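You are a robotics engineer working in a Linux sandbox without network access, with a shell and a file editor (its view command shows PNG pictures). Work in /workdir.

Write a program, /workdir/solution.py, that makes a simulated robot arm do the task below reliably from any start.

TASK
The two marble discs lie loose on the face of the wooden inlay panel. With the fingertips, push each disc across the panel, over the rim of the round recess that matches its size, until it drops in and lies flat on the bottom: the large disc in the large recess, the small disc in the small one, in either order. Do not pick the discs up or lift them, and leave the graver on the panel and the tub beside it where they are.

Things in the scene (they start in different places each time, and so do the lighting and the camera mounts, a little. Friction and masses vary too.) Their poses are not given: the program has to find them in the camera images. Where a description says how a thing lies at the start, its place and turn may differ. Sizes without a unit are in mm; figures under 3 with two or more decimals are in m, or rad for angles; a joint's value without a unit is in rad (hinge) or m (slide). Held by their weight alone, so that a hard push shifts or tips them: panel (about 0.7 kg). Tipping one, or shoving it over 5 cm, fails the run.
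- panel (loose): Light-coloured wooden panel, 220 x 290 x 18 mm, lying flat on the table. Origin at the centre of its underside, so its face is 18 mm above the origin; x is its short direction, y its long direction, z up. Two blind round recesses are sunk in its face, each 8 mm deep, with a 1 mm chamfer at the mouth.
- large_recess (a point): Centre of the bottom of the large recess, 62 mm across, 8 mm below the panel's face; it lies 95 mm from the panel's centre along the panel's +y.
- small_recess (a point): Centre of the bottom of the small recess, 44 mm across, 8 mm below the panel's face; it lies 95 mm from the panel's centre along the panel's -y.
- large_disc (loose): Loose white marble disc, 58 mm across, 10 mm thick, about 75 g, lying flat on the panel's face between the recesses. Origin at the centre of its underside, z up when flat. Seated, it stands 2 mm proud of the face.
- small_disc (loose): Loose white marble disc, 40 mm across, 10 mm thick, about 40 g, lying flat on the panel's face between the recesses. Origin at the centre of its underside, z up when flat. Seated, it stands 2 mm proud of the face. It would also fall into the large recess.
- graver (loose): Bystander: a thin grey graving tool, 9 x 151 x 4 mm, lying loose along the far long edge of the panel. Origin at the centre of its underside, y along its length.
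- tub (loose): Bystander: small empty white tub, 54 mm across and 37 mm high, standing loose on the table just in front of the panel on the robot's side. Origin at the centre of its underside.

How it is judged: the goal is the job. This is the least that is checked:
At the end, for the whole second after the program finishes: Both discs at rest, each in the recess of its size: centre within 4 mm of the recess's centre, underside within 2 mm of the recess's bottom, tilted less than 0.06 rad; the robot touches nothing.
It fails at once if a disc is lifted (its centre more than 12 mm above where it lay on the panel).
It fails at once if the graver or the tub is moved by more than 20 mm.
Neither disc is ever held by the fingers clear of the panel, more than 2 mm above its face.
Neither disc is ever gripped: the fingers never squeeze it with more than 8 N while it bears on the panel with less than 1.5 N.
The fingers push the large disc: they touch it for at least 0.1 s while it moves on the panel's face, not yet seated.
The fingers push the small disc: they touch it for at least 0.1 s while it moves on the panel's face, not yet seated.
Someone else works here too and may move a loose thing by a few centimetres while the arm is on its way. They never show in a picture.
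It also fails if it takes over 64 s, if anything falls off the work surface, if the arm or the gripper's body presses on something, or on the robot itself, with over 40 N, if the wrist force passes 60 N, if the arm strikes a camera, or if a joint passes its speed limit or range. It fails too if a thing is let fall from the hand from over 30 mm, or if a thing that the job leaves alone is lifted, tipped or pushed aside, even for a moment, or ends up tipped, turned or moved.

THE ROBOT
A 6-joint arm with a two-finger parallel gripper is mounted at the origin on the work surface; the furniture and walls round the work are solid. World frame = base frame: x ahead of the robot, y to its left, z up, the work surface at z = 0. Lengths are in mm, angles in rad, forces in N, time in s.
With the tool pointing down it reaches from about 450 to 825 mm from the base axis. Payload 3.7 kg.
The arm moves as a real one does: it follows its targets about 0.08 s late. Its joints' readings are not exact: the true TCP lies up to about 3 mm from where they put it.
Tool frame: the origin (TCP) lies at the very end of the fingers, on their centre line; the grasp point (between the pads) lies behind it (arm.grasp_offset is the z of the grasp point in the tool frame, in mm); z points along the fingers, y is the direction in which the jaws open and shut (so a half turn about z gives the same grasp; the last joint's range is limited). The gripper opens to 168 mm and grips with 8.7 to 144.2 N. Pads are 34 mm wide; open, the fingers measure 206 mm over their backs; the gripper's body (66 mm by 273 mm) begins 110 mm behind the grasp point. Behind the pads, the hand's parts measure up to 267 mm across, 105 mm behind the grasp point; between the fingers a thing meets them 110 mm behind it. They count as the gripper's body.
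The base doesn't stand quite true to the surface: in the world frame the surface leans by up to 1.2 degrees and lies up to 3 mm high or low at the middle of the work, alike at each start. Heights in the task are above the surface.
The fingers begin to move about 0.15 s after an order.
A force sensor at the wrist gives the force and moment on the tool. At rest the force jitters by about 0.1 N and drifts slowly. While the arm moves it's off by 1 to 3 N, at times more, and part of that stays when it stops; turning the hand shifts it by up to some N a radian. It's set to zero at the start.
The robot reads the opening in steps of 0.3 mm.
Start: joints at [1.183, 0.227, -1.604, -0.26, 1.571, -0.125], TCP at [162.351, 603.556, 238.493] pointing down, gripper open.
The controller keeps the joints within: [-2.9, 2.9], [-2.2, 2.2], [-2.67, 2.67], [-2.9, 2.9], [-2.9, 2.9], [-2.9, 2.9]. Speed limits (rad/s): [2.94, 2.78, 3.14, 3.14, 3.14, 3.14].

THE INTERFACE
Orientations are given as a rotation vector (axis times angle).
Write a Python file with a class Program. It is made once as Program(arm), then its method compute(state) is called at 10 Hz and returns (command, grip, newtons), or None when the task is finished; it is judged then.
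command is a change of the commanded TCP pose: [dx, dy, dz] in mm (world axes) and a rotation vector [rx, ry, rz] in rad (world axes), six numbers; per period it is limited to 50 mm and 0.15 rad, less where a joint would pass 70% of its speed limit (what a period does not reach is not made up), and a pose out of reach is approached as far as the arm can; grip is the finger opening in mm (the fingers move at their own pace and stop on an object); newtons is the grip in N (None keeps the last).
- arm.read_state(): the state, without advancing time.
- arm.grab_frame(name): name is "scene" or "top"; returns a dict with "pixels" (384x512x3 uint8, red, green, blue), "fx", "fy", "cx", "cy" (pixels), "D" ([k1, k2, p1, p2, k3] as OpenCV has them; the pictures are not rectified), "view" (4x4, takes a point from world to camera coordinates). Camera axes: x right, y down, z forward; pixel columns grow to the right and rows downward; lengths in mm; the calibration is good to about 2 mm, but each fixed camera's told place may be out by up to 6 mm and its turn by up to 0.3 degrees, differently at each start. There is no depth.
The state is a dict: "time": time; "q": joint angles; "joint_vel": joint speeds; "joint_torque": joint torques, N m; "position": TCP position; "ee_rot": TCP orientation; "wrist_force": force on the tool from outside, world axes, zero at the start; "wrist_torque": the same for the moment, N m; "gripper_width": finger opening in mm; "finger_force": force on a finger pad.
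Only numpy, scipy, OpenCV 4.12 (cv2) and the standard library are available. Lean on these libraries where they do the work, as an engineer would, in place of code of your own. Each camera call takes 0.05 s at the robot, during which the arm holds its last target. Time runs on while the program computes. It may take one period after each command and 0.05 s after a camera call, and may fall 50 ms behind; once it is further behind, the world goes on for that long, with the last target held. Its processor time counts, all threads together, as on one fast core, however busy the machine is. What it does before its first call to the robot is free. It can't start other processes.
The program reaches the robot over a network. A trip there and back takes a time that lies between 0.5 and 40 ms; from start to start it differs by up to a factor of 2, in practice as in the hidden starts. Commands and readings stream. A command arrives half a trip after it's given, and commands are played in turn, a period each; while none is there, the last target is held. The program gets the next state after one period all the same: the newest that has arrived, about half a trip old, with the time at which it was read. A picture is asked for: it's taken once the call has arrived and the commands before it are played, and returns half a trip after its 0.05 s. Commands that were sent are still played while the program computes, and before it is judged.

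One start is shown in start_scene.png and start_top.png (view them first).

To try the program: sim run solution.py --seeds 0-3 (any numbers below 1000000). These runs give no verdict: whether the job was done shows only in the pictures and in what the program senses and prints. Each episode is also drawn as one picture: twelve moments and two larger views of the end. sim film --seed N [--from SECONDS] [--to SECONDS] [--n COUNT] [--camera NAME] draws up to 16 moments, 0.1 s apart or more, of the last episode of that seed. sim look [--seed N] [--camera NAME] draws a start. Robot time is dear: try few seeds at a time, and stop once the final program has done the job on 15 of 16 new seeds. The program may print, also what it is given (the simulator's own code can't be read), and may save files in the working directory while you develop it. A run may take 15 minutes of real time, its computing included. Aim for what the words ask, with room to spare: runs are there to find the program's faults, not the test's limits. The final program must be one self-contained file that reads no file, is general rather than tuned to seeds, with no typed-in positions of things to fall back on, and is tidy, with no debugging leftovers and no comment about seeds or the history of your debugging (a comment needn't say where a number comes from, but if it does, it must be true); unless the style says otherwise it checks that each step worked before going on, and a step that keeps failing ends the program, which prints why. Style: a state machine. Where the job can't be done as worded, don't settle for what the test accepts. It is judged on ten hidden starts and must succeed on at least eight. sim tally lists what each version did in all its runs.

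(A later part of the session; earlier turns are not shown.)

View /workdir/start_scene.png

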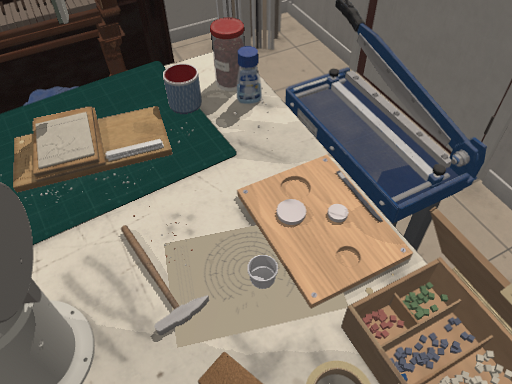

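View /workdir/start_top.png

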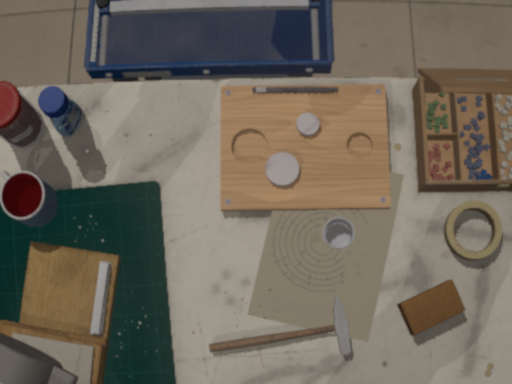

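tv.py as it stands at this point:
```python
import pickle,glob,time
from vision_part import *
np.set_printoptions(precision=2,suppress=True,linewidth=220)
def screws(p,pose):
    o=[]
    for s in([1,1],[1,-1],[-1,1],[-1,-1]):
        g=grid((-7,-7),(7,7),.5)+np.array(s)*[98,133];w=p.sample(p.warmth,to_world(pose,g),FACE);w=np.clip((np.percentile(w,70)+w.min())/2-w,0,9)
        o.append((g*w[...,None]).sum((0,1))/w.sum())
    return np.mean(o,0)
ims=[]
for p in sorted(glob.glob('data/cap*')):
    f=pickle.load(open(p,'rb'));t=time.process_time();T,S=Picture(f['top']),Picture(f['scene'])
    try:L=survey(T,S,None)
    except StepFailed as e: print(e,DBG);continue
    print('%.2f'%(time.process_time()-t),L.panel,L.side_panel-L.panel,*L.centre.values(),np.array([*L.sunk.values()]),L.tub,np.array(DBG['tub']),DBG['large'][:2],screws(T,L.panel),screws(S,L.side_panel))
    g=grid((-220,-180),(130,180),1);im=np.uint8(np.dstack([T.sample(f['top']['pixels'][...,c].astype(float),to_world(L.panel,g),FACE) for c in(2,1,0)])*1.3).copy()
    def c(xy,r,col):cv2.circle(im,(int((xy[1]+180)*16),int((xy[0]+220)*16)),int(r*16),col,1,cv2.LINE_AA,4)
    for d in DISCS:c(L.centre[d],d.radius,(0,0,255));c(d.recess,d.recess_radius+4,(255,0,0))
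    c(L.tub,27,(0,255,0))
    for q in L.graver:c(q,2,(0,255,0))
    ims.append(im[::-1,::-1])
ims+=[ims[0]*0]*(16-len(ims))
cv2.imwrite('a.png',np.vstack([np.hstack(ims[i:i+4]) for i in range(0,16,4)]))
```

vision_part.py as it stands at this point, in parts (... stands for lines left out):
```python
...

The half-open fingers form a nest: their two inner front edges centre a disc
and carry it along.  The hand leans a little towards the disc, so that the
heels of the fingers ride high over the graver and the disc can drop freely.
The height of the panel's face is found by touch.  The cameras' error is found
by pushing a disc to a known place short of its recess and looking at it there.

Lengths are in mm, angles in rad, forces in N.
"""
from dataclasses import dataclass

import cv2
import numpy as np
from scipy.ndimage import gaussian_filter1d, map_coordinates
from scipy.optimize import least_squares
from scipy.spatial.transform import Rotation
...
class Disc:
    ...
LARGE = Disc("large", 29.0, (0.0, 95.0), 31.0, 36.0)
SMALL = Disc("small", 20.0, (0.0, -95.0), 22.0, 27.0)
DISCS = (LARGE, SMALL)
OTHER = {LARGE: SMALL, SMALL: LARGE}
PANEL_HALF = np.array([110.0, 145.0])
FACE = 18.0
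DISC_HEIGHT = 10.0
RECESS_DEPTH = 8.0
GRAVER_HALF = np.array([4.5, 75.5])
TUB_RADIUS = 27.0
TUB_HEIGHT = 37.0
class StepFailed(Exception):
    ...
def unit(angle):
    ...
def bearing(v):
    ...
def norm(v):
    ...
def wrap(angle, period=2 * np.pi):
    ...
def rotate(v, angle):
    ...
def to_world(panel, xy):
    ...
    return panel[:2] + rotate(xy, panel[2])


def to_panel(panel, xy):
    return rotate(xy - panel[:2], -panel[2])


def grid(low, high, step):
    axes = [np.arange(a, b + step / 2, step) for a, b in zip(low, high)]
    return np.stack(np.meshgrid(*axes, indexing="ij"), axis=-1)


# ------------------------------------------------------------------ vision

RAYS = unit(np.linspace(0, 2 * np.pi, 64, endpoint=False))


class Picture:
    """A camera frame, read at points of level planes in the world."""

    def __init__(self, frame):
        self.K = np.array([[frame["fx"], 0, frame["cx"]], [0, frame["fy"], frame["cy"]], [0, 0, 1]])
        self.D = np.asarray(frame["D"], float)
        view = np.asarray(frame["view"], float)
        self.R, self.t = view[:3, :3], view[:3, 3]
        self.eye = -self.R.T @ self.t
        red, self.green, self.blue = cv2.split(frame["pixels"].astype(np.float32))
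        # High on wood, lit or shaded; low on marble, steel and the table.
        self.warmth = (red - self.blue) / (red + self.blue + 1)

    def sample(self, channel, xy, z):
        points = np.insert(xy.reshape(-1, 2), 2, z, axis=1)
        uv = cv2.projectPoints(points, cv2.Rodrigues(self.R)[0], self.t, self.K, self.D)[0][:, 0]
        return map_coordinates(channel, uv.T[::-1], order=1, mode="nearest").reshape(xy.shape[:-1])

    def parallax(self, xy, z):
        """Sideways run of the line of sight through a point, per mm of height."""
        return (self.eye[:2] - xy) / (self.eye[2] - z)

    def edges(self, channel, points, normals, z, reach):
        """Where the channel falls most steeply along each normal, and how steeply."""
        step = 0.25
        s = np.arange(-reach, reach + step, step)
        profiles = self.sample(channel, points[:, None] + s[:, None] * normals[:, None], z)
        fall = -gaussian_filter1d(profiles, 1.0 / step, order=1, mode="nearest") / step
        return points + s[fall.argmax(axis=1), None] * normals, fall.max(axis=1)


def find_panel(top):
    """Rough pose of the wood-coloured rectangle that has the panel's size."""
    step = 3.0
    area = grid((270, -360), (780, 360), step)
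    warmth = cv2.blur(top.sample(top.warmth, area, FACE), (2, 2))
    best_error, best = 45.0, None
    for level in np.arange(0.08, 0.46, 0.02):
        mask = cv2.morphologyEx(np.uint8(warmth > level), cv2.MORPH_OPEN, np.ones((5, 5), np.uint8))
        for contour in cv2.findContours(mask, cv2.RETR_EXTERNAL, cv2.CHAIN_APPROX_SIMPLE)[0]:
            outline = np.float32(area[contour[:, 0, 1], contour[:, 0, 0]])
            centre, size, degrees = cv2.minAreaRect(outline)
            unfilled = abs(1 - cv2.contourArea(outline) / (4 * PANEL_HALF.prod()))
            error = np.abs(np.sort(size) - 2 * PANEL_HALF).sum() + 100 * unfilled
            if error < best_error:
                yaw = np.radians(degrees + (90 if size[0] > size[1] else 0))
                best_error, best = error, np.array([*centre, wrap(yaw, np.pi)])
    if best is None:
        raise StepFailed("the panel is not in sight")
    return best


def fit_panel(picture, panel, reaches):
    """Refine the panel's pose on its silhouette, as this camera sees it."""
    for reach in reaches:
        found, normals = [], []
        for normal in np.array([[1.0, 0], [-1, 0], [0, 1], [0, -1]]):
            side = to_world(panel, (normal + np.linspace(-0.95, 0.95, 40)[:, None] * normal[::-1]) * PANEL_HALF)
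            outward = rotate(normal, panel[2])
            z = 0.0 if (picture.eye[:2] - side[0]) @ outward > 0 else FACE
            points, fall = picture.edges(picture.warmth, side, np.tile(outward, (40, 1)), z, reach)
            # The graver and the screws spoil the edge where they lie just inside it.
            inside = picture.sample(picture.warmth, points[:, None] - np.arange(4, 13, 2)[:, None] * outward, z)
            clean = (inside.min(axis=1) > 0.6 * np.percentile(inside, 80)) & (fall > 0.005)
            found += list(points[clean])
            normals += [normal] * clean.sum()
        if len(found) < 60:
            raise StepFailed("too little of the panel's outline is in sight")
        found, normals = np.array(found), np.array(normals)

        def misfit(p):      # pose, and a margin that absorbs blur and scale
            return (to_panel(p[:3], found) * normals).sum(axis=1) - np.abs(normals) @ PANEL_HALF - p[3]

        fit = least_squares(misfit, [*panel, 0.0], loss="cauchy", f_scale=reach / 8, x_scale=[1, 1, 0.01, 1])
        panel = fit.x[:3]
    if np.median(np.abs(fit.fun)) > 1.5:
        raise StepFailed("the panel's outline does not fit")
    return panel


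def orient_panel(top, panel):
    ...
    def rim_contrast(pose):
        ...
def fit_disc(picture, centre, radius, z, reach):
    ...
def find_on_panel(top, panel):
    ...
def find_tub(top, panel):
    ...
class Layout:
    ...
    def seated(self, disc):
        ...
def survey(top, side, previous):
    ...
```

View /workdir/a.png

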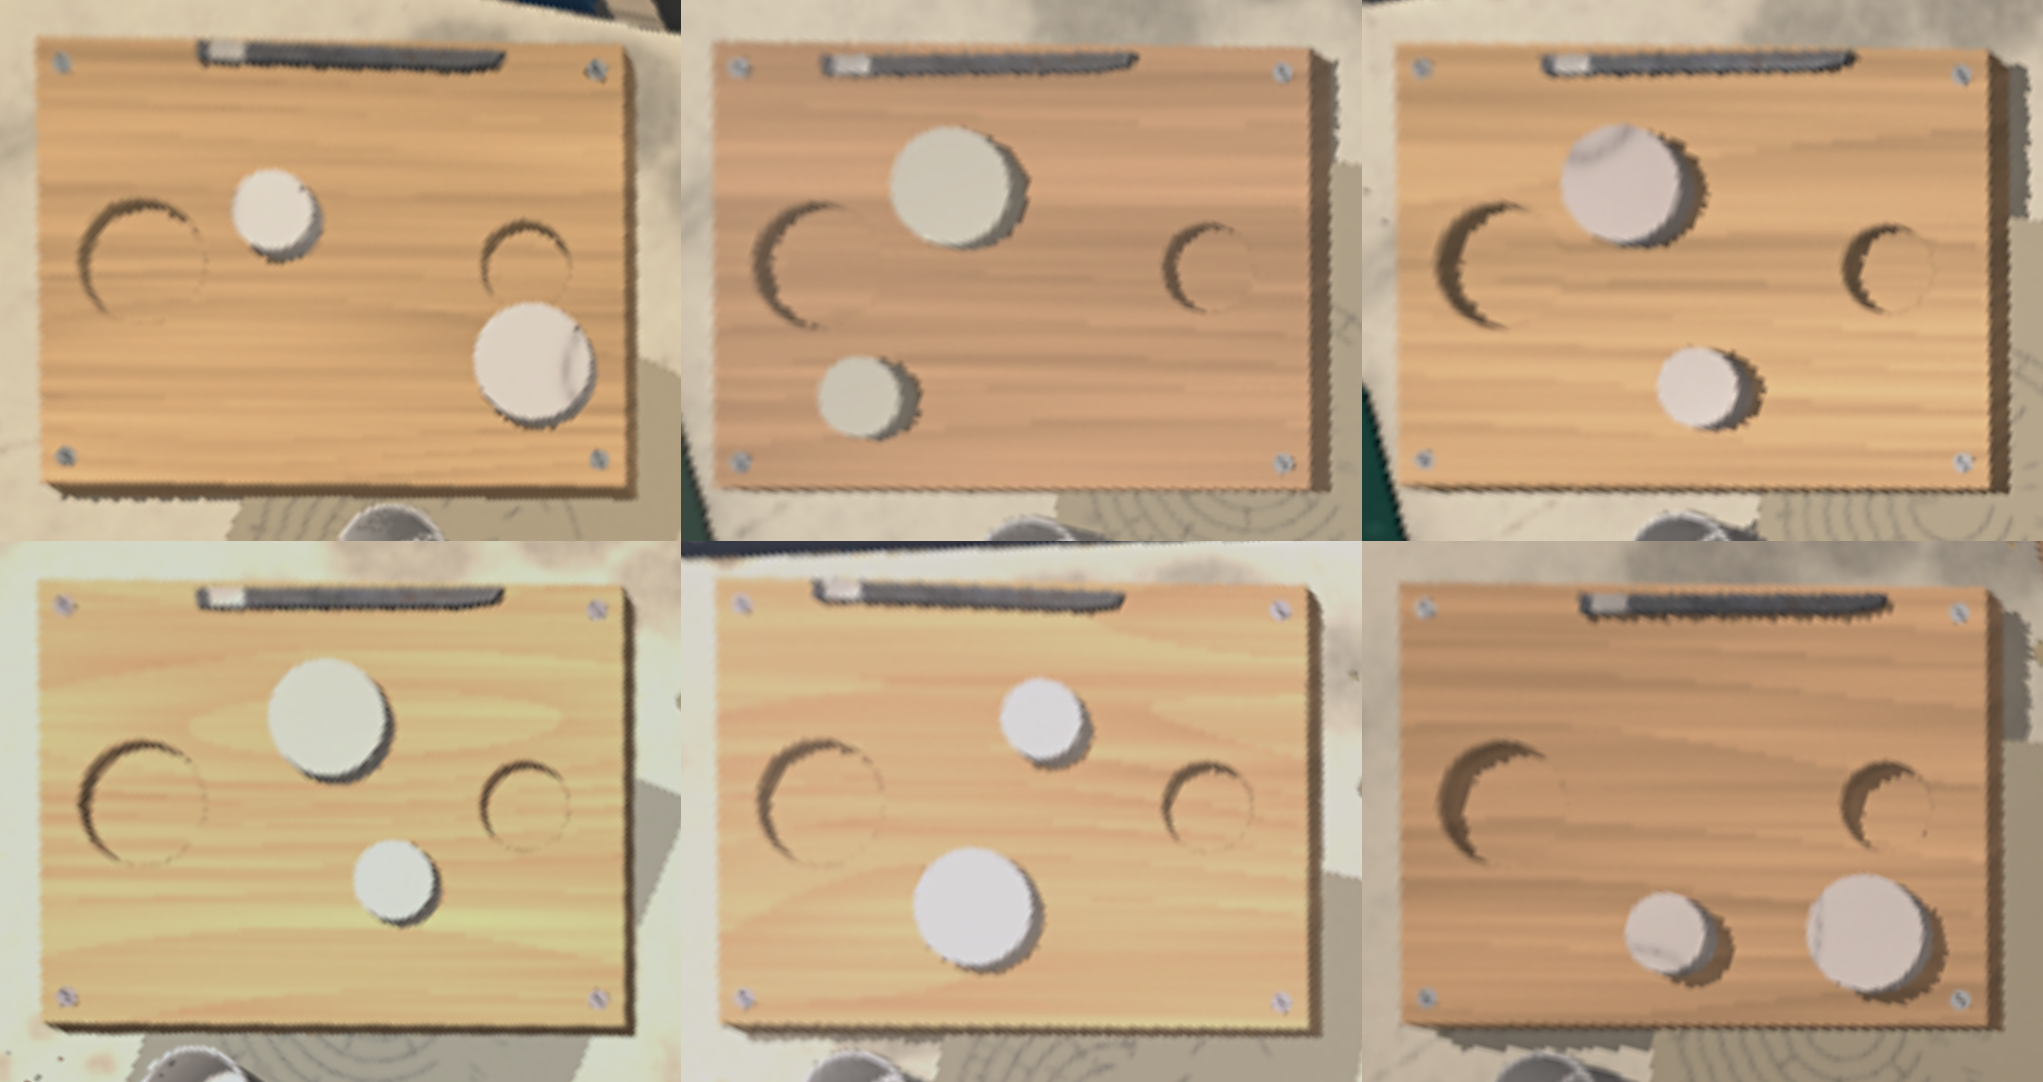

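```bash
cd /workdir; python3 - <<'E'
s=open('vision_part.py').read()
head=s[:s.index('# ------------------------------------------------------------------ vision')]
head=head.replace("from dataclasses import dataclass","import copy\nfrom dataclasses import dataclass")
find_panel=s[s.index('def find_panel'):s.index('def fit_panel')]
body=r'''# ------------------------------------------------------------------ vision

CAMERAS = ("top", "scene")
RAYS = unit(np.linspace(0, 2 * np.pi, 64, endpoint=False))


class Picture:
    """A camera frame, read at points (xy, z) of the world or of another frame."""

    def __init__(self, frame, view=None):
        self.K = np.array([[frame["fx"], 0, frame["cx"]], [0, frame["fy"], frame["cy"]], [0, 0, 1]])
        self.D = np.asarray(frame["D"], float)
        self.view = np.asarray(frame["view"] if view is None else view, float)
        self.red, _, self.blue = cv2.split(frame["pixels"].astype(np.float32))
        # High on wood, lit or shaded; low on marble, the robot and the table.
        self.warmth = (self.red - self.blue) / (self.red + self.blue + 1)

    @property
    def eye(self):
        return np.linalg.inv(self.view)[:3, 3]

    def in_frame(self, pose):
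        """The same picture, read in the frame that has the given 4x4 pose."""
        other = copy.copy(self)
        other.view = self.view @ pose
        return other

    def sample(self, channel, xy, z):
        points = np.insert(xy.reshape(-1, 2), 2, z, axis=1)
        turn = cv2.Rodrigues(self.view[:3, :3])[0]
        uv = cv2.projectPoints(points, turn, self.view[:3, 3], self.K, self.D)[0][:, 0]
        return map_coordinates(channel, uv.T[::-1], order=1, mode="nearest").reshape(xy.shape[:-1])

    def edges(self, channel, points, normals, z, reach):
        """Where the channel falls most steeply along each normal, and how steeply."""
        step = 0.25
        s = np.arange(-reach, reach + step, step)
        profiles = self.sample(channel, points + s[:, None, None] * normals, z)
        fall = -gaussian_filter1d(profiles, 1.0 / step, axis=0, order=1, mode="nearest") / step
        return points + s[fall.argmax(axis=0), None] * normals, fall.max(axis=0)


'''+find_panel+r'''def fit_panel(picture, reaches):
    """Shift and turn the picture's frame until the outline of the face fits it."""
    for reach in reaches:
        found, normals, eye = [], [], picture.eye
        for normal in np.array([[1.0, 0], [-1, 0], [0, 1], [0, -1]]):
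            side = (normal + np.linspace(-0.95, 0.95, 40)[:, None] * normal[::-1]) * PANEL_HALF
            # Towards the camera the face ends at a dark flank, elsewhere at the pale table.
            near = (eye[:2] - side[0]) @ normal > FLANK_ANGLE * eye[2]
            points, fall = picture.edges(picture.red if near else picture.warmth, side, normal, 0.0, reach)
            # The graver and the screws spoil the edge where they lie just inside it.
            inside = picture.sample(picture.warmth, side - np.arange(4, 13, 2)[:, None, None] * normal, 0.0)
            clean = fall > (2.0 if near else 0.005)
            if reach == reaches[-1]:
                clean &= inside.min(axis=0) > 0.6 * np.percentile(inside, 80)
            found += list(points[clean])
            normals += [normal] * clean.sum()
        if len(found) < 60:
            raise StepFailed("too little of the panel's outline is in sight")
        found, normals = np.insert(np.array(found), 2, 0.0, axis=1), np.array(normals)

        def misfit(p):
            back = Rotation.from_rotvec(p[3:]).inv()
            xy = on_plane(back.apply(eye - p[:3]), back.apply(found - p[:3]), 0.0)
            stay_level = p[2:5] / [10.0, 0.02, 0.02]
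            return np.r_[(xy * normals).sum(axis=1) - np.abs(normals) @ PANEL_HALF, stay_level]

        fit = least_squares(misfit, np.zeros(6), loss="cauchy", f_scale=reach / 5, x_scale="jac")
        picture = picture.in_frame(transform(fit.x[:3], fit.x[3:]))
    if np.median(np.abs(fit.fun)) > 1.2:
        raise StepFailed("the panel's outline does not fit")
    return picture


def rim_contrast(top):
    """How dark the picture is along the lines where the recesses' rims should be."""
    total = 0.0
    for disc in DISCS:
        radii = disc.recess_radius + np.array([-1.0, 0, 1, 4])
        rings = top.sample(top.red, disc.recess + radii[:, None, None] * RAYS, 0.0)
        total += np.clip(1 - rings[:3].min(axis=0) / (rings[3] + 1), -0.2, 0.2).mean()
    return total


def find_on_panel(top):
    """Rough disc centres, and points along the graver."""
    step = 1.5
    area = grid(3 - PANEL_HALF, PANEL_HALF - 3, step)
    warmth = top.sample(top.warmth, area, 2.0)
    bare = np.float32(warmth < (np.median(warmth) + np.percentile(warmth, 3)) / 2)
    centres = {}
    for disc in DISCS:
        span = step * np.ceil((disc.radius + 5) / step)
        r = norm(grid((-span, -span), (span, span), step))
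        core, ring = r < disc.radius, (r > disc.radius + 1) & (r <= span)
        kernel = core / core.sum() - 0.5 * ring / ring.sum()
        score = cv2.filter2D(bare, -1, kernel, borderType=cv2.BORDER_CONSTANT)
        if score.max() < 0.65:
            raise StepFailed(f"the {disc.name} disc is not in sight")
        centres[disc] = area.reshape(-1, 2)[score.argmax()]
        bare[norm(area - centres[disc]) < disc.radius + 4] = 0
    _, labels, stats, _ = cv2.connectedComponentsWithStats(np.uint8(bare))
    sizes = stats[1:, cv2.CC_STAT_AREA] * step ** 2
    if sizes.max(initial=0) < GRAVER_WIDTH * GRAVER_LENGTH / 4:
        raise StepFailed("the graver is not in sight")
    blob = np.float32(area[labels == 1 + sizes.argmax()])
    along, middle = cv2.fitLine(blob, cv2.DIST_L2, 0, 0.01, 0.01).reshape(2, 2)
    s = (blob - middle) @ along
    ends = min(s.min(), s.max() - GRAVER_LENGTH), max(s.max(), s.min() + GRAVER_LENGTH)
    return centres, middle + np.linspace(*ends, 16)[:, None] * along


def locate_disc(pictures, disc, centre):
    """Triangulate the middle of a disc's bright top: (x, y, height above the face)."""
    z = DISC_HEIGHT - RECESS_DEPTH / 2
    rows, seen = [], []
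    for picture in pictures:
        for reach in (7.0, 3.0):
            points, fall = picture.edges(picture.blue, centre + disc.radius * RAYS, RAYS, z, reach)
            fit = least_squares(lambda c: norm(points - c) - disc.radius, centre, loss="cauchy", f_scale=reach / 4)
            centre = fit.x
        if np.mean((np.abs(fit.fun) < 1.5) & (fall > 2)) < 0.5:
            raise StepFailed(f"the edge of the {disc.name} disc is unclear")
        seen.append(centre)
        rows.append(np.c_[np.eye(2), (centre - picture.eye[:2]) / (picture.eye[2] - z)])
    return np.linalg.lstsq(np.vstack(rows), np.concatenate(seen), rcond=None)[0] + [0, 0, z]


def find_tub(top):
    """Centre of the tub's round rim beside the panel."""
    step = 2.0
    area = grid(-PANEL_HALF - 110, PANEL_HALF + 110, step)
    image = np.log(top.sample(top.blue, area, TUB_HEIGHT - FACE) + 10)
    slope = cv2.Sobel(image, -1, 0, 1) + 1j * cv2.Sobel(image, -1, 1, 0)
    # Squaring drops the sign of an edge: the rim may be lighter or darker than the table.
    edge = slope ** 2 / (np.abs(slope) ** 2 + 0.2 ** 2)
    offsets = grid((-32, -32), (32, 32), step)
    ring = np.abs(norm(offsets) - (TUB_RADIUS - 1)) < 2.5
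    kernel = ring * np.exp(2j * bearing(offsets)) / ring.sum()
    score = sum(cv2.filter2D(np.float32(part(edge)), -1, np.float32(part(kernel)), borderType=cv2.BORDER_CONSTANT)
                for part in (np.real, np.imag))
    score[(np.abs(area) < PANEL_HALF + TUB_RADIUS / 2).all(axis=-1)] = 0
    return area.reshape(-1, 2)[score.argmax()] if score.max() > 0.45 else None


class Layout:
    """What one look shows.  Everything but the panel's own pose is in the panel frame.

    Each camera is registered to the panel, so its mounting error drops out of
    all measurements but that of the panel's pose in the world.
    """

    def __init__(self, frames, face_height, previous):
        world = [Picture(frame) for frame in frames]
        x, y, yaw = find_panel(world[0])
        if previous is not None:
            yaw = previous.panel[2] + wrap(yaw - previous.panel[2], np.pi)
        z = face_height((x, y))
        top = fit_panel(world[0].in_frame(transform((x, y, z), (0, 0, yaw))), (8, 4))
        if previous is None:
            top = max(top, top.in_frame(transform((0, 0, 0), (0, 0, np.pi))), key=rim_contrast)
        x, y, yaw = by_top = self.level_pose(world[0], top, z)
        scene = fit_panel(world[1].in_frame(transform((x, y, z), (0, 0, yaw))), (20, 8, 4))
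        difference = self.level_pose(world[1], scene, z) - by_top
        self.panel = by_top + np.r_[difference[:2], wrap(difference[2])] / 2
        self.views = [top.view, scene.view]

        rough, self.graver = find_on_panel(top)
        tops = {disc: locate_disc((top, scene), disc, rough[disc]) for disc in DISCS}
        self.centre = {disc: point[:2] for disc, point in tops.items()}
        self.height = {disc: point[2] for disc, point in tops.items()}
        self.tub = find_tub(top)
        if self.tub is None:
            if previous is None:
                raise StepFailed("the tub is not in sight")
            self.tub = to_panel(self.panel, to_world(previous.panel, previous.tub))

        face = grid(-PANEL_HALF, PANEL_HALF, 10.0)
        self.wood_levels = [0.6 * np.median(picture.sample(picture.warmth, face, 0.0))
                            + 0.4 * np.median(self.disc_warmth(picture, LARGE)) for picture in (top, scene)]

    @staticmethod
    def level_pose(in_world, in_panel, z):
        """The panel's (x, y, yaw) by one camera, its face being at height z."""
        pose = np.linalg.inv(in_world.view) @ in_panel.view
        return np.r_[on_plane(in_world.eye, pose[:3, 3], z), bearing(pose[:2, 0])]

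    def disc_warmth(self, picture, disc):
        points = self.centre[disc] + (disc.radius - np.array([4.0, 7, 10]))[:, None, None] * RAYS
        return picture.sample(picture.warmth, points, self.height[disc])

    def has_changed(self, frames):
        """Whether wood shows where a disc was.  The grey arm in view cannot cause that."""
        for frame, view, level in zip(frames, self.views, self.wood_levels):
            picture = Picture(frame, view)
            if any(np.mean(self.disc_warmth(picture, disc) > level) > 0.08 for disc in DISCS):
                return True
        return False

    def distance(self, disc):
        return norm(self.centre[disc] - disc.recess)

    def seated(self, disc):
        return self.distance(disc) < 4.0 and self.height[disc] < DISC_HEIGHT - RECESS_DEPTH + 2.0


# ---------------------------------------------------------------- planning

FINGER_WIDTH = 34.0
FINGER_THICKNESS = 19.0
LEAN = 0.12                 # of the hand, towards the disc
TIP_HEIGHT = 5.0            # of the fingers' front edges above the face while pushing
RUN_UP = 13.0               # the fingers come down this far behind their place on the disc
STAGING = 25.0              # this far from its recess's centre a disc still lies flat
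WRIST_HEIGHT = 313.0        # from the TCP to the wrist's axis
INNER_REACH = 402.0         # wrist to base axis, with the elbow nearly at its limit
YAW_LIMIT = 2.3             # keeps the last joint in range anywhere over the panel


def nest_depth(disc):
    """From the fingers' front edges to the centre of a disc that touches both."""
    return np.sqrt(disc.radius ** 2 - (disc.gap / 2) ** 2)


def finger_distance(tips, heading, gap, point):
    """From a point to the footprint of the fingers, whose front edges are at tips."""
    local = rotate(point - tips, -heading) + [FINGER_WIDTH / 2, 0]
    return norm(np.maximum(np.abs(local) - [FINGER_WIDTH / 2, gap / 2 + FINGER_THICKNESS], 0))


def crowding(clearance, wanted, least):
    """Cost of a clearance (legs x samples).  Where a disc starts tighter than least, it may not get worse."""
    lowest = clearance.min(axis=1)
    return np.where(lowest < least, np.inf, np.maximum(wanted - lowest, 0) ** 2)


def leg_costs(layout, disc, starts, ends, final):
    """Cost of pushing a disc along each straight leg; infinite where that is unsafe."""
    other = OTHER[disc]
    starts, ends = np.broadcast_arrays(np.atleast_2d(starts), np.atleast_2d(ends))
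    heading = bearing(ends - starts)[:, None]
    path = np.linspace(starts, ends, 14, axis=1)
    tips = np.concatenate([path[:, :1] - RUN_UP * unit(heading), path], axis=1) - nest_depth(disc) * unit(heading)

    def fingers(point, radius, wanted, least):
        return crowding(finger_distance(tips, heading, disc.gap, point) - radius, wanted, least)

    def marble(clearance, wanted, least):
        """A disc that starts with less than the least clearance may not lose more."""
        return crowding(clearance(path), wanted, min(least, clearance(layout.centre[disc]) - 1))

    def to_graver(p):
        return norm(p[..., None, :] - layout.graver).min(axis=-1) - GRAVER_WIDTH / 2 - disc.radius

    cost = norm(ends - starts) + fingers(layout.tub, TUB_RADIUS, 22, 10)
    cost += 0.3 * np.max([fingers(point, GRAVER_WIDTH / 2, 10, -np.inf) for point in layout.graver[::3]], axis=0)
    cost += marble(to_graver, 20, 10)
    cost += marble(lambda p: (PANEL_HALF - np.abs(p)).min(axis=-1) - disc.radius, 12, 4)
    cost += marble(lambda p: norm(to_world(layout.panel, p)) - INNER_REACH, 0, -10)
    cost += marble(lambda p: norm(p - other.recess) - other.recess_radius - disc.radius, 6, -10)
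    cost += marble(lambda p: norm(p - layout.centre[other]) - other.radius - disc.radius, 14, 5)
    if not layout.seated(other):
        cost += fingers(layout.centre[other], other.radius, 16, 6)
    if not final:
        cost += marble(lambda p: norm(p - disc.recess) - STAGING, 15, 10)
    return cost


def plan_route(layout, disc):
    """The cheapest route of one or two straight legs to the disc's recess: (cost, points)."""
    start, goal = layout.centre[disc], np.array(disc.recess)
    direct = leg_costs(layout, disc, start, goal, True)[0]
    if np.isfinite(direct) and layout.distance(disc) < 1.5 * STAGING:
        return 0.0, [start, goal]
    vias = grid(disc.radius - PANEL_HALF, PANEL_HALF - disc.radius, 8.0)
    turn = np.abs(wrap(bearing(goal - vias) - bearing(vias - start)))
    cost = leg_costs(layout, disc, start, vias, False) + leg_costs(layout, disc, vias, goal, True) + 30 + 40 * turn
    cost[(norm(vias - start) < 20) | (turn > 2.4)] = np.inf
    if direct <= cost.min():
        return direct, [start, goal]
    return cost.min(), [start, vias[cost.argmin()], goal]


def touch_spot(layout, heading, touched):
    """A free spot of the face for the shut fingers, spread widely from those touched so far."""
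    spots = grid(28 - PANEL_HALF, PANEL_HALF - 28, 6.0)
    obstacles = [(layout.tub, TUB_RADIUS)] + [(point, GRAVER_WIDTH / 2) for point in layout.graver]
    obstacles += [(layout.centre[disc], disc.radius) for disc in DISCS]
    free = norm(to_world(layout.panel, spots)) > INNER_REACH + 15
    for point, radius in obstacles:
        free &= finger_distance(spots, heading - layout.panel[2], 0.0, point) > radius + 18
    for disc in DISCS:
        free &= norm(spots - disc.recess) > disc.recess_radius + 12
    spots = to_world(layout.panel, spots[free])
    if not len(spots):
        raise StepFailed("no spot of the panel's face is free to touch")
    if not touched:
        return spots[spots.sum(axis=1).argmax()]
    offsets = spots - touched[0][:2]
    if len(touched) == 1:
        return spots[np.abs(offsets[:, 1]).argmax()]
    return spots[np.abs(rotate(offsets, -bearing(touched[1] - touched[0]))[:, 1]).argmax()]


# ----------------------------------------------------------- state machine

PERIOD = 0.1
HOVER = 40.0                # above the face: clears the discs and the tub
LOOKOUT_HEIGHT = 150.0      # above the face, while the cameras look
LOOKOUT_RADIUS = 490.0
TRAVEL_SPEED = 330.0        # mean speeds, per second
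TURN_SPEED = 0.95
PUSH_SPEED = 55.0
SEAT_SPEED = 22.0
TOUCH_SPEED = 6.0
ACCELERATION = 900.0
OVERTRAVEL = 2.0            # past the recess's centre; the fingers pass over a seated disc
TOUCH_FORCE = 2.0
BLOCKED_FORCE = 6.0
GRIP_FORCE = 20.0
MAX_FAILURES = 4            # of any one state
MAX_PUSHES = 6              # of any one disc
TIME_LIMIT = 64.0


def orientation(pose):
    """A hand pose is (x, y, z of the TCP, yaw, lean towards x, lean towards y)."""
    return Rotation.from_rotvec([-pose[5], pose[4], 0]) * Rotation.from_euler("xz", [np.pi, pose[3]])


class Program:
    """look -> touch (three times) -> plan -> approach -> push -> withdraw -> look ...

    Each state is a generator that yields one command per period and returns
    the next state, or None at the end.  A state that fails leads to withdraw.
    """

    def __init__(self, arm):
        self.arm = arm
        self.sensed = arm.read_state()
        self.rotation = Rotation.from_rotvec(self.sensed["ee_rot"])
        self.pose = np.r_[self.sensed["position"], bearing(self.rotation.apply([1, 0, 0])), 0, 0]
        self.gap = 2.0
        self.layout = None
        self.touched = []                       # points felt on the face
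        self.plane = np.array([0.0, 0.0, FACE])  # of the face: z = plane . (x, y, 1)
        self.camera_error = np.zeros(2)         # robot's coordinates minus the cameras'
        self.staged = set()                     # discs at which that error has been measured
        self.left_at = None                     # where the last push left its disc, by the robot
        self.disc = self.route = None
        self.pushes = dict.fromkeys(DISCS, 0)
        self.commands = self.run()

    def compute(self, state):
        self.sensed = state
        command = next(self.commands, None)
        return None if command is None else (command, self.gap, GRIP_FORCE)

    def run(self):
        state, failures = self.look, Counter()
        while state is not None:
            try:
                state = yield from state()
            except StepFailed as reason:
                print(f"{state.__name__} failed: {reason}")
                failures[state.__name__] += 1
                if failures[state.__name__] >= MAX_FAILURES:
                    print(f"Giving up: {state.__name__} keeps failing.")
                    state = self.stop
                else:
                    state = self.withdraw

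    # States

    def look(self):
        yield from self.hold(1)
        self.layout = layout = Layout(self.frames(), self.face_height, self.layout)
        if self.left_at is not None:
            error = self.left_at - to_world(layout.panel, layout.centre[self.disc])
            if norm(error - self.camera_error) < (6.0 if self.staged else 13.0):
                self.camera_error = error
                self.staged.add(self.disc)
            else:
                print(f"The {self.disc.name} disc is not where it was pushed to.")
            self.left_at = None
        if all(layout.seated(disc) for disc in DISCS):
            print("Both discs are seated.")
            return None
        return self.touch if len(self.touched) < 3 else self.plan

    def touch(self):
        """Feel for the face at one more spot; three spots give its plane."""
        heading = wrap(self.layout.panel[2], np.pi) + np.pi / 2
        spot = touch_spot(self.layout, heading, self.touched)
        doubt = 7.0 if self.touched else 10.0
        yield from self.travel(self.hand_pose(spot, HOVER, heading, heading))
        self.check_unchanged()
        yield from self.move(self.hand_pose(spot, doubt, heading, heading), PUSH_SPEED, guarded=True)
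        yield from self.hold(2)
        start, rest = self.pose.copy(), self.sensed["wrist_force"][2]
        while self.sensed["wrist_force"][2] - rest < TOUCH_FORCE:
            if start[2] - self.pose[2] > 2 * doubt + 2:
                raise StepFailed("the panel's face is not where it should be")
            yield self.step_to(self.pose - [0, 0, TOUCH_SPEED * PERIOD, 0, 0, 0])
        self.touched.append(self.sensed_tips(heading))
        yield from self.rise()
        points = np.array(self.touched)
        if len(points) < 3:
            self.plane[2] = points[:, 2].mean()
            return self.touch
        plane = np.linalg.lstsq(np.c_[points[:, :2], np.ones(3)], points[:, 2], rcond=None)[0]
        if norm(plane[:2]) > 0.035:
            self.touched, self.plane[2] = [], FACE
            raise StepFailed("the touched points do not lie level")
        self.plane = plane
        return self.plan

    def plan(self):
        """Choose a disc and its route.  A disc not yet staged stops short of its recess."""
        yield from self.hold(1)
        layout = self.layout
        routes = {disc: plan_route(layout, disc) for disc in DISCS if not layout.seated(disc)}
        self.disc = disc = min(routes, key=lambda d: routes[d][0])
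        cost, route = routes[disc]
        if np.isinf(cost):
            raise StepFailed("no disc has a free route to its recess")
        if self.pushes[disc] >= MAX_PUSHES or self.sensed["time"] > TIME_LIMIT - 8:
            print(f"Giving up: the {disc.name} disc is not seated and no tries or no time are left.")
            return self.stop
        self.seating = disc in self.staged or layout.distance(disc) < STAGING + 5
        route[-1] = route[-1] + (OVERTRAVEL if self.seating else -STAGING) * unit(bearing(route[-1] - route[-2]))
        self.route = to_world(layout.panel, np.array(route)) + self.camera_error
        self.headings = np.unwrap(bearing(np.diff(self.route, axis=0)))
        # Either side of the fingers can push.  Take the nearer one that keeps the last joint in range.
        options = [self.headings + k * np.pi for k in range(-2, 3)]
        usable = [yaws for yaws in options if np.abs(yaws).max() < YAW_LIMIT]
        if not usable:
            self.route, self.headings, self.seating = self.route[:2], self.headings[:1], False
            usable = [wrap(self.headings, np.pi)]
        self.yaws = min(usable, key=lambda yaws: abs(yaws[0] - self.pose[3]))
        return self.approach

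    def approach(self):
        """Bring the fingertips down behind the disc."""
        self.gap = self.disc.gap
        behind = self.route[0] - RUN_UP * unit(self.headings[0])
        yield from self.travel(self.nest_pose(behind, 0, HOVER))
        self.check_unchanged()
        yield from self.move(self.nest_pose(behind, 0), 35.0, guarded=True)
        self.check_unchanged()
        if abs(self.sensed["gripper_width"] - self.gap) > 1.5:
            raise StepFailed("the fingers have not opened as ordered")
        return self.push

    def push(self):
        """Carry the disc along its route, swinging round it at a corner."""
        self.pushes[self.disc] += 1
        for leg, end in enumerate(self.route[1:]):
            ahead = unit(self.headings[leg])
            if leg:
                yield from self.swing(leg)
            if self.seating and leg == len(self.headings) - 1:
                if norm(end - self.route[leg]) > 2 * STAGING:
                    yield from self.move(self.nest_pose(end - STAGING * ahead, leg), PUSH_SPEED, guarded=True)
                yield from self.move(self.nest_pose(end, leg), SEAT_SPEED, guarded=True)
            else:
                yield from self.move(self.nest_pose(end, leg), PUSH_SPEED, guarded=True)
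        yield from self.hold(2)
        if not self.seating:
            self.left_at = self.sensed_tips(self.headings[-1])[:2] + nest_depth(self.disc) * ahead
        yield from self.move(self.nest_pose(end - 4.0 * ahead, -1), PUSH_SPEED)
        return self.withdraw

    def withdraw(self):
        """Swing to the robot's left, out of both cameras' view of the panel."""
        if self.layout is not None:
            yield from self.rise()
            corners = to_world(self.layout.panel, grid((-1, -1), (1, 1), 2.0) * PANEL_HALF)
            xy = LOOKOUT_RADIUS * unit(bearing(corners).max() + 0.25)
            yield from self.travel(np.r_[xy, FACE + LOOKOUT_HEIGHT, self.pose[3:]])
        return self.look

    def stop(self):
        yield from self.rise()
        return None

    # Sensing

    def frames(self):
        return [self.arm.grab_frame(name) for name in CAMERAS]

    def check_unchanged(self):
        if self.layout.has_changed(self.frames()):
            raise StepFailed("something has been moved since the last look")

    def face_height(self, xy):
        return self.plane @ [xy[0], xy[1], 1.0]

    def sensed_tips(self, heading):
        """Midpoint of the fingers' lower front edges."""
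        across = Rotation.from_rotvec(self.sensed["ee_rot"]).apply([FINGER_WIDTH / 2, 0, 0])
        return self.sensed["position"] + across * np.sign(across[:2] @ unit(heading))

    # Motion

    def hand_pose(self, tips, height, heading, yaw):
        """The leaning hand, with the fingers' lower front edges at tips and at a height above the face."""
        ahead = unit(heading)
        xy = tips - FINGER_WIDTH / 2 * np.cos(LEAN) * ahead
        wrist = xy + WRIST_HEIGHT * LEAN * ahead
        # Close to the base the hand also leans outward, which spares the elbow.
        extra = max(INNER_REACH - norm(wrist), 0) / WRIST_HEIGHT * wrist / norm(wrist)
        corner_drop = np.abs(rotate(LEAN * ahead + extra, -heading)) @ [FINGER_WIDTH / 2, self.gap / 2]
        z = self.face_height(tips) + height + corner_drop
        return np.r_[xy, z, yaw, LEAN * ahead + extra - self.plane[:2]]

    def nest_pose(self, centre, leg, height=TIP_HEIGHT):
        """The hand that has the disc nested at centre.  A fractional leg lies between two headings."""
        legs = np.arange(len(self.headings))
        heading, yaw = (np.interp(leg % len(legs), legs, angles) for angles in (self.headings, self.yaws))
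        return self.hand_pose(centre - nest_depth(self.disc) * unit(heading), height, heading, yaw)

    def step_to(self, pose):
        rotation = orientation(pose)
        command = np.r_[pose[:3] - self.pose[:3], (rotation * self.rotation.inv()).as_rotvec()]
        self.pose, self.rotation = pose, rotation
        return command

    def hold(self, periods):
        for _ in range(periods):
            yield np.zeros(6)

    def follow(self, path, seconds, guarded=False):
        """Run along path(0..1), starting and stopping softly."""
        count = max(int(np.ceil(seconds / PERIOD)), 3)
        t = (np.arange(count) + 0.5) / count
        speed = np.sin(np.pi / 2 * np.minimum(np.minimum(t, 1 - t) * 3, 1)) ** 2
        rest = np.array(self.sensed["wrist_force"])
        for s in np.cumsum(speed) / speed.sum():
            yield self.step_to(path(s))
            if guarded and norm(self.sensed["wrist_force"] - rest) > BLOCKED_FORCE:
                raise StepFailed("the fingers are blocked")

    def duration(self, target, speed):
        distance = norm(target[:3] - self.pose[:3])
        turn = norm(target[3:] - self.pose[3:])
        return max(distance / speed, turn / TURN_SPEED, np.sqrt(4.5 * distance / ACCELERATION))

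    def move(self, target, speed, guarded=False):
        start = self.pose
        yield from self.follow(lambda s: start + s * (target - start), self.duration(target, speed), guarded)

    def rise(self):
        lift = self.face_height(self.pose) + HOVER - self.pose[2]
        if lift > 1.0:
            yield from self.move(self.pose + [0, 0, lift, 0, 0, 0], TRAVEL_SPEED)

    def travel(self, target):
        """Move on an arc round the base, and check that the hand has arrived."""
        start = self.pose

        def path(s):
            pose = start + s * (target - start)
            pose[:2] *= np.interp(s, (0, 1), (norm(start[:2]), norm(target[:2]))) / norm(pose[:2])
            return pose

        yield from self.follow(path, self.duration(target, TRAVEL_SPEED))
        yield from self.hold(1)
        if norm(self.sensed["position"] - target[:3]) > 10.0:
            raise StepFailed("the hand has not reached its target")

    def swing(self, leg):
        """Turn the hand round the disc, from the previous leg's heading to this one's."""
        seconds = 0.3 + abs(self.headings[leg] - self.headings[leg - 1]) / TURN_SPEED
        yield from self.follow(lambda s: self.nest_pose(self.route[leg], leg - 1 + s), seconds, guarded=True)
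'''
head=head.replace("import copy\n","import copy\nfrom collections import Counter\n")
head=head.replace('''def grid(low''','''def transform(shift, rotvec):
    pose = np.eye(4)
    pose[:3, :3], pose[:3, 3] = Rotation.from_rotvec(rotvec).as_matrix(), shift
    return pose


def on_plane(eye, points, z):
    """Where the lines of sight from eye through points meet the level plane z."""
    rays = points - eye
    return eye[:2] + rays[..., :2] * (z - eye[2]) / rays[..., 2:]


def grid(low''').replace("Lengths are in mm, angles in rad, forces in N.","Lengths are in mm, angles in rad, forces in N.  The panel frame used here has\nits origin in the middle of the panel's face.")
body=body.replace('RAYS = unit','FLANK_ANGLE = 0.17          # a flank of the panel shows when seen at more than this angle\nRAYS = unit',1)
open('solution.py','w').write(head+body)
E
cat > tv.py <<'E'
import pickle,glob,time
from solution import *
np.set_printoptions(precision=2,suppress=True,linewidth=220)
def screws(p):
    o=[]
    for s in([1,1],[1,-1],[-1,1],[-1,-1]):
        g=grid((-7,-7),(7,7),.5)+np.array(s)*[98,133];w=p.sample(p.warmth,g,0.);w=np.clip((np.percentile(w,70)+w.min())/2-w,0,9)
        o.append((g*w[...,None]).sum((0,1))/w.sum())
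    return np.r_[np.mean(o,0),np.abs(o).mean(0)]
for p in sorted(glob.glob('data/cap*')):
    f=pickle.load(open(p,'rb'));t=time.process_time();fr=[f['top'],f['scene']]
    try:L=Layout(fr,lambda xy:18.,None)
    except StepFailed as e: print(e);continue
    t1=time.process_time();r=[plan_route(L,d) for d in DISCS]
    print('%.2f %.2f'%(t1-t,time.process_time()-t1),L.panel,*L.centre.values(),np.array([*L.height.values()]),*[screws(Picture(a,v)) for a,v in zip(fr,L.views)],[(round(min(c,9999)),len(p)) for c,p in r],L.has_changed(fr))
E
python3 tv.py
```

```text
Traceback (most recent call last):
  File "/workdir/tv.py", line 12, in <module>
    try:L=Layout(fr,lambda xy:18.,None)
          ~~~~~~^^^^^^^^^^^^^^^^^^^^^^^
  File "/workdir/solution.py", line 291, in __init__
    rough, self.graver = find_on_panel(top)
                         ~~~~~~~~~~~~~^^^^^
  File "/workdir/solution.py", line 227, in find_on_panel
    if sizes.max(initial=0) < GRAVER_WIDTH * GRAVER_LENGTH / 4:
                              ^^^^^^^^^^^^
NameError: name 'GRAVER_WIDTH' is not defined. Did you mean: 'FINGER_WIDTH'?
```

```bash
cd /workdir; sed -i 's/^GRAVER_HALF = .*/GRAVER_WIDTH = 9.0\nGRAVER_LENGTH = 151.0/' solution.py; python3 tv.py
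```

```text
Traceback (most recent call last):
  File "/workdir/tv.py", line 14, in <module>
    t1=time.process_time();r=[plan_route(L,d) for d in DISCS]
                              ~~~~~~~~~~^^^^^
  File "/workdir/solution.py", line 405, in plan_route
    return cost.min(), [start, vias[cost.argmin()], goal]
                               ~~~~^^^^^^^^^^^^^^^
IndexError: index 112 is out of bounds for axis 0 with size 21
```

```bash
cd /workdir; sed -i 's/PANEL_HALF - disc.radius, 8.0)$/PANEL_HALF - disc.radius, 8.0).reshape(-1, 2)/' solution.py; python3 tv.py
```

```text
0.16 0.04 [525.39  45.49   0.18] [ -51.53 -102.83] [20.97 23.55] [9.24 9.8 ] [  1.13  -0.51  96.55 131.92] [  0.28   0.4   97.11 132.1 ] [(327, 3), (9999, 2)] False
0.11 0.04 [494.64  71.33  -0.2 ] [37.37 22.45] [-65.13  66.25] [9.65 9.23] [  1.     0.01  96.54 132.25] [  0.78   0.13  96.8  131.99] [(98, 2), (174, 2)] False
0.11 0.04 [483.67  73.09   0.03] [ 41.98 -37.47] [ -48.33 -100.02] [9.46 9.56] [  0.74  -0.14  96.52 132.19] [  0.08   0.27  96.95 131.88] [(143, 2), (49, 2)] False
0.12 0.04 [519.09  81.98  -0.17] [38.7  27.87] [-60.64  -9.16] [9.21 9.65] [  1.02   0.31  96.59 132.1 ] [  1.12   0.2   96.3  132.08] [(125, 2), (153, 3)] False
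0.10 0.04 [464.85   7.73   0.16] [38.31 -2.7 ] [-41.01 -34.93] [10.28 10.06] [  0.86  -0.45  96.78 131.77] [  0.28   0.44  97.07 132.07] [(133, 2), (73, 2)] False
0.12 0.05 [531.67  82.03  -0.17] [42.17 35.98] [-43.96  37.12] [9.1  8.79] [  1.33   0.26  96.49 132.25] [  1.34   0.21  96.18 132.07] [(148, 2), (139, 2)] False
0.13 0.05 [546.54  19.1   -0.05] [-52.7   14.17] [ 38.9  -19.35] [9.15 9.38] [  1.53  -0.04  96.36 132.27] [  0.28   0.29  97.12 131.98] [(96, 2), (87, 2)] False
0.12 0.04 [515.86  84.48   0.17] [-41.46  13.59] [ 46.12 -51.58] [8.72 8.96] [  1.07   0.07  96.72 132.22] [  0.19   0.27  97.01 131.96] [(91, 2), (126, 2)] False
0.10 0.04 [506.8   83.9    0.11] [-33.59  19.61] [35.1  -6.19] [8.89 8.98] [  1.27  -0.12  96.42 132.26] [  0.23   0.31  96.95 132.02] [(83, 2), (113, 2)] False
0.11 0.04 [461.93  28.27  -0.04] [-40.4   32.46] [ 23.06 -24.48] [9.4  9.56] [  1.08  -0.19  96.64 131.91] [  0.11   0.17  97.29 132.01] [(74, 2), (74, 2)] False
0.12 0.05 [493.69  25.27  -0.19] [-63.87 -89.86] [-64.35   7.53] [9.97 9.97] [  1.08   0.22  96.54 132.16] [  1.     0.26  96.27 131.93] [(369, 3), (361, 3)] False
0.11 0.05 [544.1    6.47  -0.14] [38.76  4.51] [-56.67 -47.02] [ 9.8  10.02] [  1.28  -0.15  96.59 132.01] [ -0.06   0.17  97.05 131.87] [(113, 2), (138, 3)] False
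0.13 0.05 [516.65   9.65   0.17] [36.79 32.32] [-39.04   8.56] [18.1 15.6] [  1.02  -0.34  96.67 132.15] [  4.21   0.77 100.33 131.88] [(109, 2), (111, 2)] False
0.12 0.05 [487.68  53.82   0.18] [35.31 25.22] [-66.95 -81.22] [9.17 9.56] [  0.74  -0.09  96.71 132.25] [  0.07   0.34  96.98 132.03] [(128, 3), (68, 2)] False
0.13 0.05 [480.17 107.37   0.15] [-41.35  22.2 ] [-59.87 -91.79] [9.12 9.8 ] [  0.87  -0.04  96.71 132.28] [  0.21   0.15  97.17 131.97] [(84, 2), (60, 2)] False
0.12 0.05 [517.8   41.95   0.05] [-46.87  38.51] [35.1  -5.07] [14.98 19.05] [  1.07  -0.47  96.44 131.75] [  1.36   0.32  97.51 132.33] [(130, 3), (97, 2)] False
```

```bash
cd /workdir; python3 - <<'E'
s=open('solution.py').read()
a=s.index('def fit_panel');b=s.index('def rim_contrast')
s=s[:a]+'''def panel_sides(picture):
    """For each side: points along it, its normal, and the angle at which the camera sees its flank."""
    for normal in np.array([[1.0, 0], [-1, 0], [0, 1], [0, -1]]):
        side = (normal + np.linspace(-0.95, 0.95, 40)[:, None] * normal[::-1]) * PANEL_HALF
        yield side, normal, (picture.eye[:2] - side[0]) @ normal / picture.eye[2]


def centre_on_panel(picture):
    """Slide the picture's frame to where opposite sides of the silhouette both match."""
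    shifts = np.arange(-24.0, 25.0)
    score = np.zeros((2, len(shifts)))
    for side, normal, flank in panel_sides(picture):
        points = side + shifts[:, None, None] * np.abs(normal)
        profile = picture.sample(picture.warmth, points, -FACE if flank > 0 else 0.0).mean(axis=1)
        score -= np.outer(normal, gaussian_filter1d(profile, 2.0, order=1, mode="nearest"))
    return picture.in_frame(transform((*shifts[score.argmax(axis=1)], 0), (0, 0, 0)))


def fit_panel(picture):
    """Shift and turn the picture's frame until the panel's outline fits it."""
    picture = centre_on_panel(picture)
    for reach in (6.0, 4.0):
        found, normals, eye = [], [], picture.eye
        for side, normal, flank in panel_sides(picture):
            # A broad flank shows as a dark band below the face; a thin one merges with the face.
            broad = flank > BROAD_FLANK
            z = -FACE if 0 < flank <= BROAD_FLANK else 0.0
            points, fall = picture.edges(picture.red if broad else picture.warmth, side, normal, z, reach)
            # The graver and the screws spoil the edge where they lie just inside it.
            inside = picture.sample(picture.warmth, side - np.arange(6, 13, 2)[:, None, None] * normal, 0.0)
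            clean = (fall > (2.0 if broad else 0.005)) & (inside.min(axis=0) > 0.6 * np.percentile(inside, 80))
            found += list(np.insert(points[clean], 2, z, axis=1))
            normals += [normal] * clean.sum()
        if len(found) < 60:
            raise StepFailed("too little of the panel's outline is in sight")
        found, normals = np.array(found), np.array(normals)

        def misfit(p):
            back = Rotation.from_rotvec(p[3:]).inv()
            xy = on_plane(back.apply(eye - p[:3]), back.apply(found - p[:3]), found[:, 2:])
            stay_level = p[2:5] / [10.0, 0.02, 0.02]
            return np.r_[(xy * normals).sum(axis=1) - np.abs(normals) @ PANEL_HALF, stay_level]

        fit = least_squares(misfit, np.zeros(6), loss="cauchy", f_scale=reach / 5, x_scale="jac")
        picture = picture.in_frame(transform(fit.x[:3], fit.x[3:]))
    if np.median(np.abs(fit.fun)) > 1.2:
        raise StepFailed("the panel's outline does not fit")
    return picture


'''+s[b:]
s=s.replace(", (8, 4))",")").replace(", (20, 8, 4))",")").replace("FLANK_ANGLE = 0.17          # a flank of the panel shows when seen at more than this angle","BROAD_FLANK = 0.2           # seen at more than this angle, a flank of the panel is a band of its own")
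open('solution.py','w').write(s)
E
python3 tv.py
cat > dbg_tail.py <<'E'

import pickle as _pk, time as _tm
_P=Program
class Program(_P):
    def __init__(s,arm):
        np.set_printoptions(precision=2,suppress=True,linewidth=220)
        s.log=[];s.fr=[];s.name='';s.id=_tm.time_ns();super().__init__(arm)
    def frames(s):
        f=super().frames();s.fr.append((s.sensed['time'],s.name,f,s.plane.copy()));return f
    def compute(s,st):
        pose=s.pose.copy();r=super().compute(st);s.log.append((st,pose,s.name,s.plane.copy()))
        if r is None:
            print('END %.1f'%st['time'],s.id,'plane',s.plane[:2]*100,'%.2f'%s.face_height((510,50)))
            _pk.dump((s.log,s.fr),open('data/run_%d.pkl'%s.id,'wb'))
        return r
def _w(n):
    def f(s):
        s.name=n;la=s.left_at
        r=yield from getattr(_P,n)(s)
        L=s.layout;t='%.1f'%s.sensed['time']
        if n=='look':print(t,n,L.panel,*[np.r_[L.centre[d]-d.recess,L.height[d]] for d in DISCS],'tub',L.tub,'gr',L.graver.mean(0),*(('err',la-to_world(L.panel,L.centre[s.disc])) if la is not None else ()))
        if n=='plan' and s.route is not None:print(t,n,s.disc.name,s.headings,s.yaws,s.seating)
        return r
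    f.__name__=n;setattr(Program,n,f)
for _n in 'look touch plan approach push withdraw stop'.split():_w(_n)
E
cat solution.py dbg_tail.py > dev.py; time sim run dev.py --seeds 4
```

```text
0.12 0.04 [526.3   45.78   0.18] [ -53.67 -103.27] [19.18 22.86] [11.55 11.63] [ -0.43  -0.53  97.64 131.98] [  0.3    0.39  97.11 132.12] [(312, 3), (242, 3)] False
0.10 0.04 [495.99  70.79  -0.2 ] [36.03 22.74] [-67.21  66.47] [9.91 9.44] [ -0.37   0.03  97.44 132.37] [ -0.33   0.19  97.72 132.  ] [(96, 2), (175, 2)] False
0.09 0.04 [484.47  73.11   0.03] [ 40.87 -37.75] [ -49.74 -100.13] [10.3 10.3] [ -0.5   -0.12  97.38 132.25] [  0.06   0.27  96.94 131.89] [(141, 2), (50, 2)] False
0.10 0.04 [520.83  81.38  -0.16] [37.01 28.12] [-63.48  -8.77] [9.73 9.89] [ -0.63   0.28  97.82 132.24] [ -0.42   0.28  97.53 132.1 ] [(122, 2), (152, 3)] False
0.09 0.04 [465.63   8.     0.16] [36.9  -3.32] [-42.84 -35.57] [11.9  12.22] [ -0.47  -0.51  97.72 131.8 ] [  0.27   0.44  97.07 132.08] [(127, 2), (73, 2)] False
0.10 0.04 [533.38  81.41  -0.17] [40.5  36.23] [-46.57  37.4 ] [9.61 9.13] [ -0.24   0.27  97.64 132.32] [ -0.19   0.31  97.36 132.09] [(132, 2), (140, 2)] False
0.10 0.05 [547.56  19.04  -0.05] [-54.55  13.85] [ 37.51 -19.66] [10.22 10.47] [ -0.12  -0.02  97.51 132.31] [  0.3    0.28  97.14 131.97] [(98, 2), (84, 2)] False
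0.10 0.04 [516.73  84.74   0.17] [-43.35  12.85] [ 44.48 -52.2 ] [10.45 10.6 ] [ -0.41   0.03  97.67 132.26] [  0.19   0.27  97.01 131.95] [(93, 2), (124, 2)] False
0.10 0.04 [507.74  84.05   0.11] [-35.48  18.99] [33.6  -6.67] [10.52 10.31] [ -0.27  -0.13  97.53 132.33] [  0.24   0.28  96.95 131.97] [(84, 2), (109, 2)] False
0.10 0.04 [462.89  28.28  -0.04] [-42.04  31.98] [ 21.64 -24.9 ] [10.52 10.65] [ -0.27  -0.22  97.6  131.98] [ -0.12   0.18  97.47 132.  ] [(76, 2), (73, 2)] False
0.10 0.04 [495.28  24.69  -0.19] [-66.6  -89.53] [-67.06   7.76] [10.27 10.58] [ -0.49   0.23  97.72 132.26] [ -0.31   0.32  97.44 131.93] [(334, 3), (332, 3)] False
0.10 0.05 [545.16   6.33  -0.14] [37.34  4.17] [-58.59 -47.23] [10.81 10.95] [ -0.53  -0.15  97.91 132.08] [  0.01   0.21  97.09 131.89] [(107, 2), (136, 3)] False
0.10 0.05 [520.09  11.35   0.16] [35.45 32.33] [-40.61   7.61] [11.07 11.78] [ -0.53  -0.36  97.77 132.15] [  0.42   0.35  97.1  131.96] [(106, 2), (110, 2)] False
0.10 0.05 [488.39  54.05   0.18] [34.08 24.68] [-68.52 -81.61] [10.44 11.23] [ -0.43  -0.12  97.5  132.29] [  0.07   0.33  96.97 132.03] [(122, 3), (70, 2)] False
the edge of the large disc is unclear
0.10 0.04 [521.93  43.16   0.03] [-48.89  37.96] [33.21 -4.5 ] [11.8  11.54] [ -0.84  -0.49  97.88 131.83] [  0.38   0.33  97.23 132.04] [(128, 3), (96, 2)] False
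seed 4: ran (5.92 s, 0.08 s of it while the program computed)
  peaks (forces smoothed over 0.04 s; joint_speed as a share of its limit): {'wrist_N': 3.57, 'joint_speed': 0.27}
  printed:
    0.1 look [533.39  81.4   -0.17] [ 40.52 -58.72   9.5 ] [-46.59 132.42   9.12] tub [-154.  -41.] gr [101.05  29.76]
    touch failed: the hand has not reached its target
    withdraw failed: the hand has not reached its target
    withdraw failed: the hand has not reached its target
    withdraw failed: the hand has not reached its target
    withdraw failed: the hand has not reached its target
    Giving up: withdraw keeps failing.
    END 4.6 1799188353369405485 plane [0. 0.] 18.00
seed 4 drawn, picture: /workdir/pics/film_18_4.png
1 run

real	0m8.684s
user	0m0.025s
sys	0m0.012s
```

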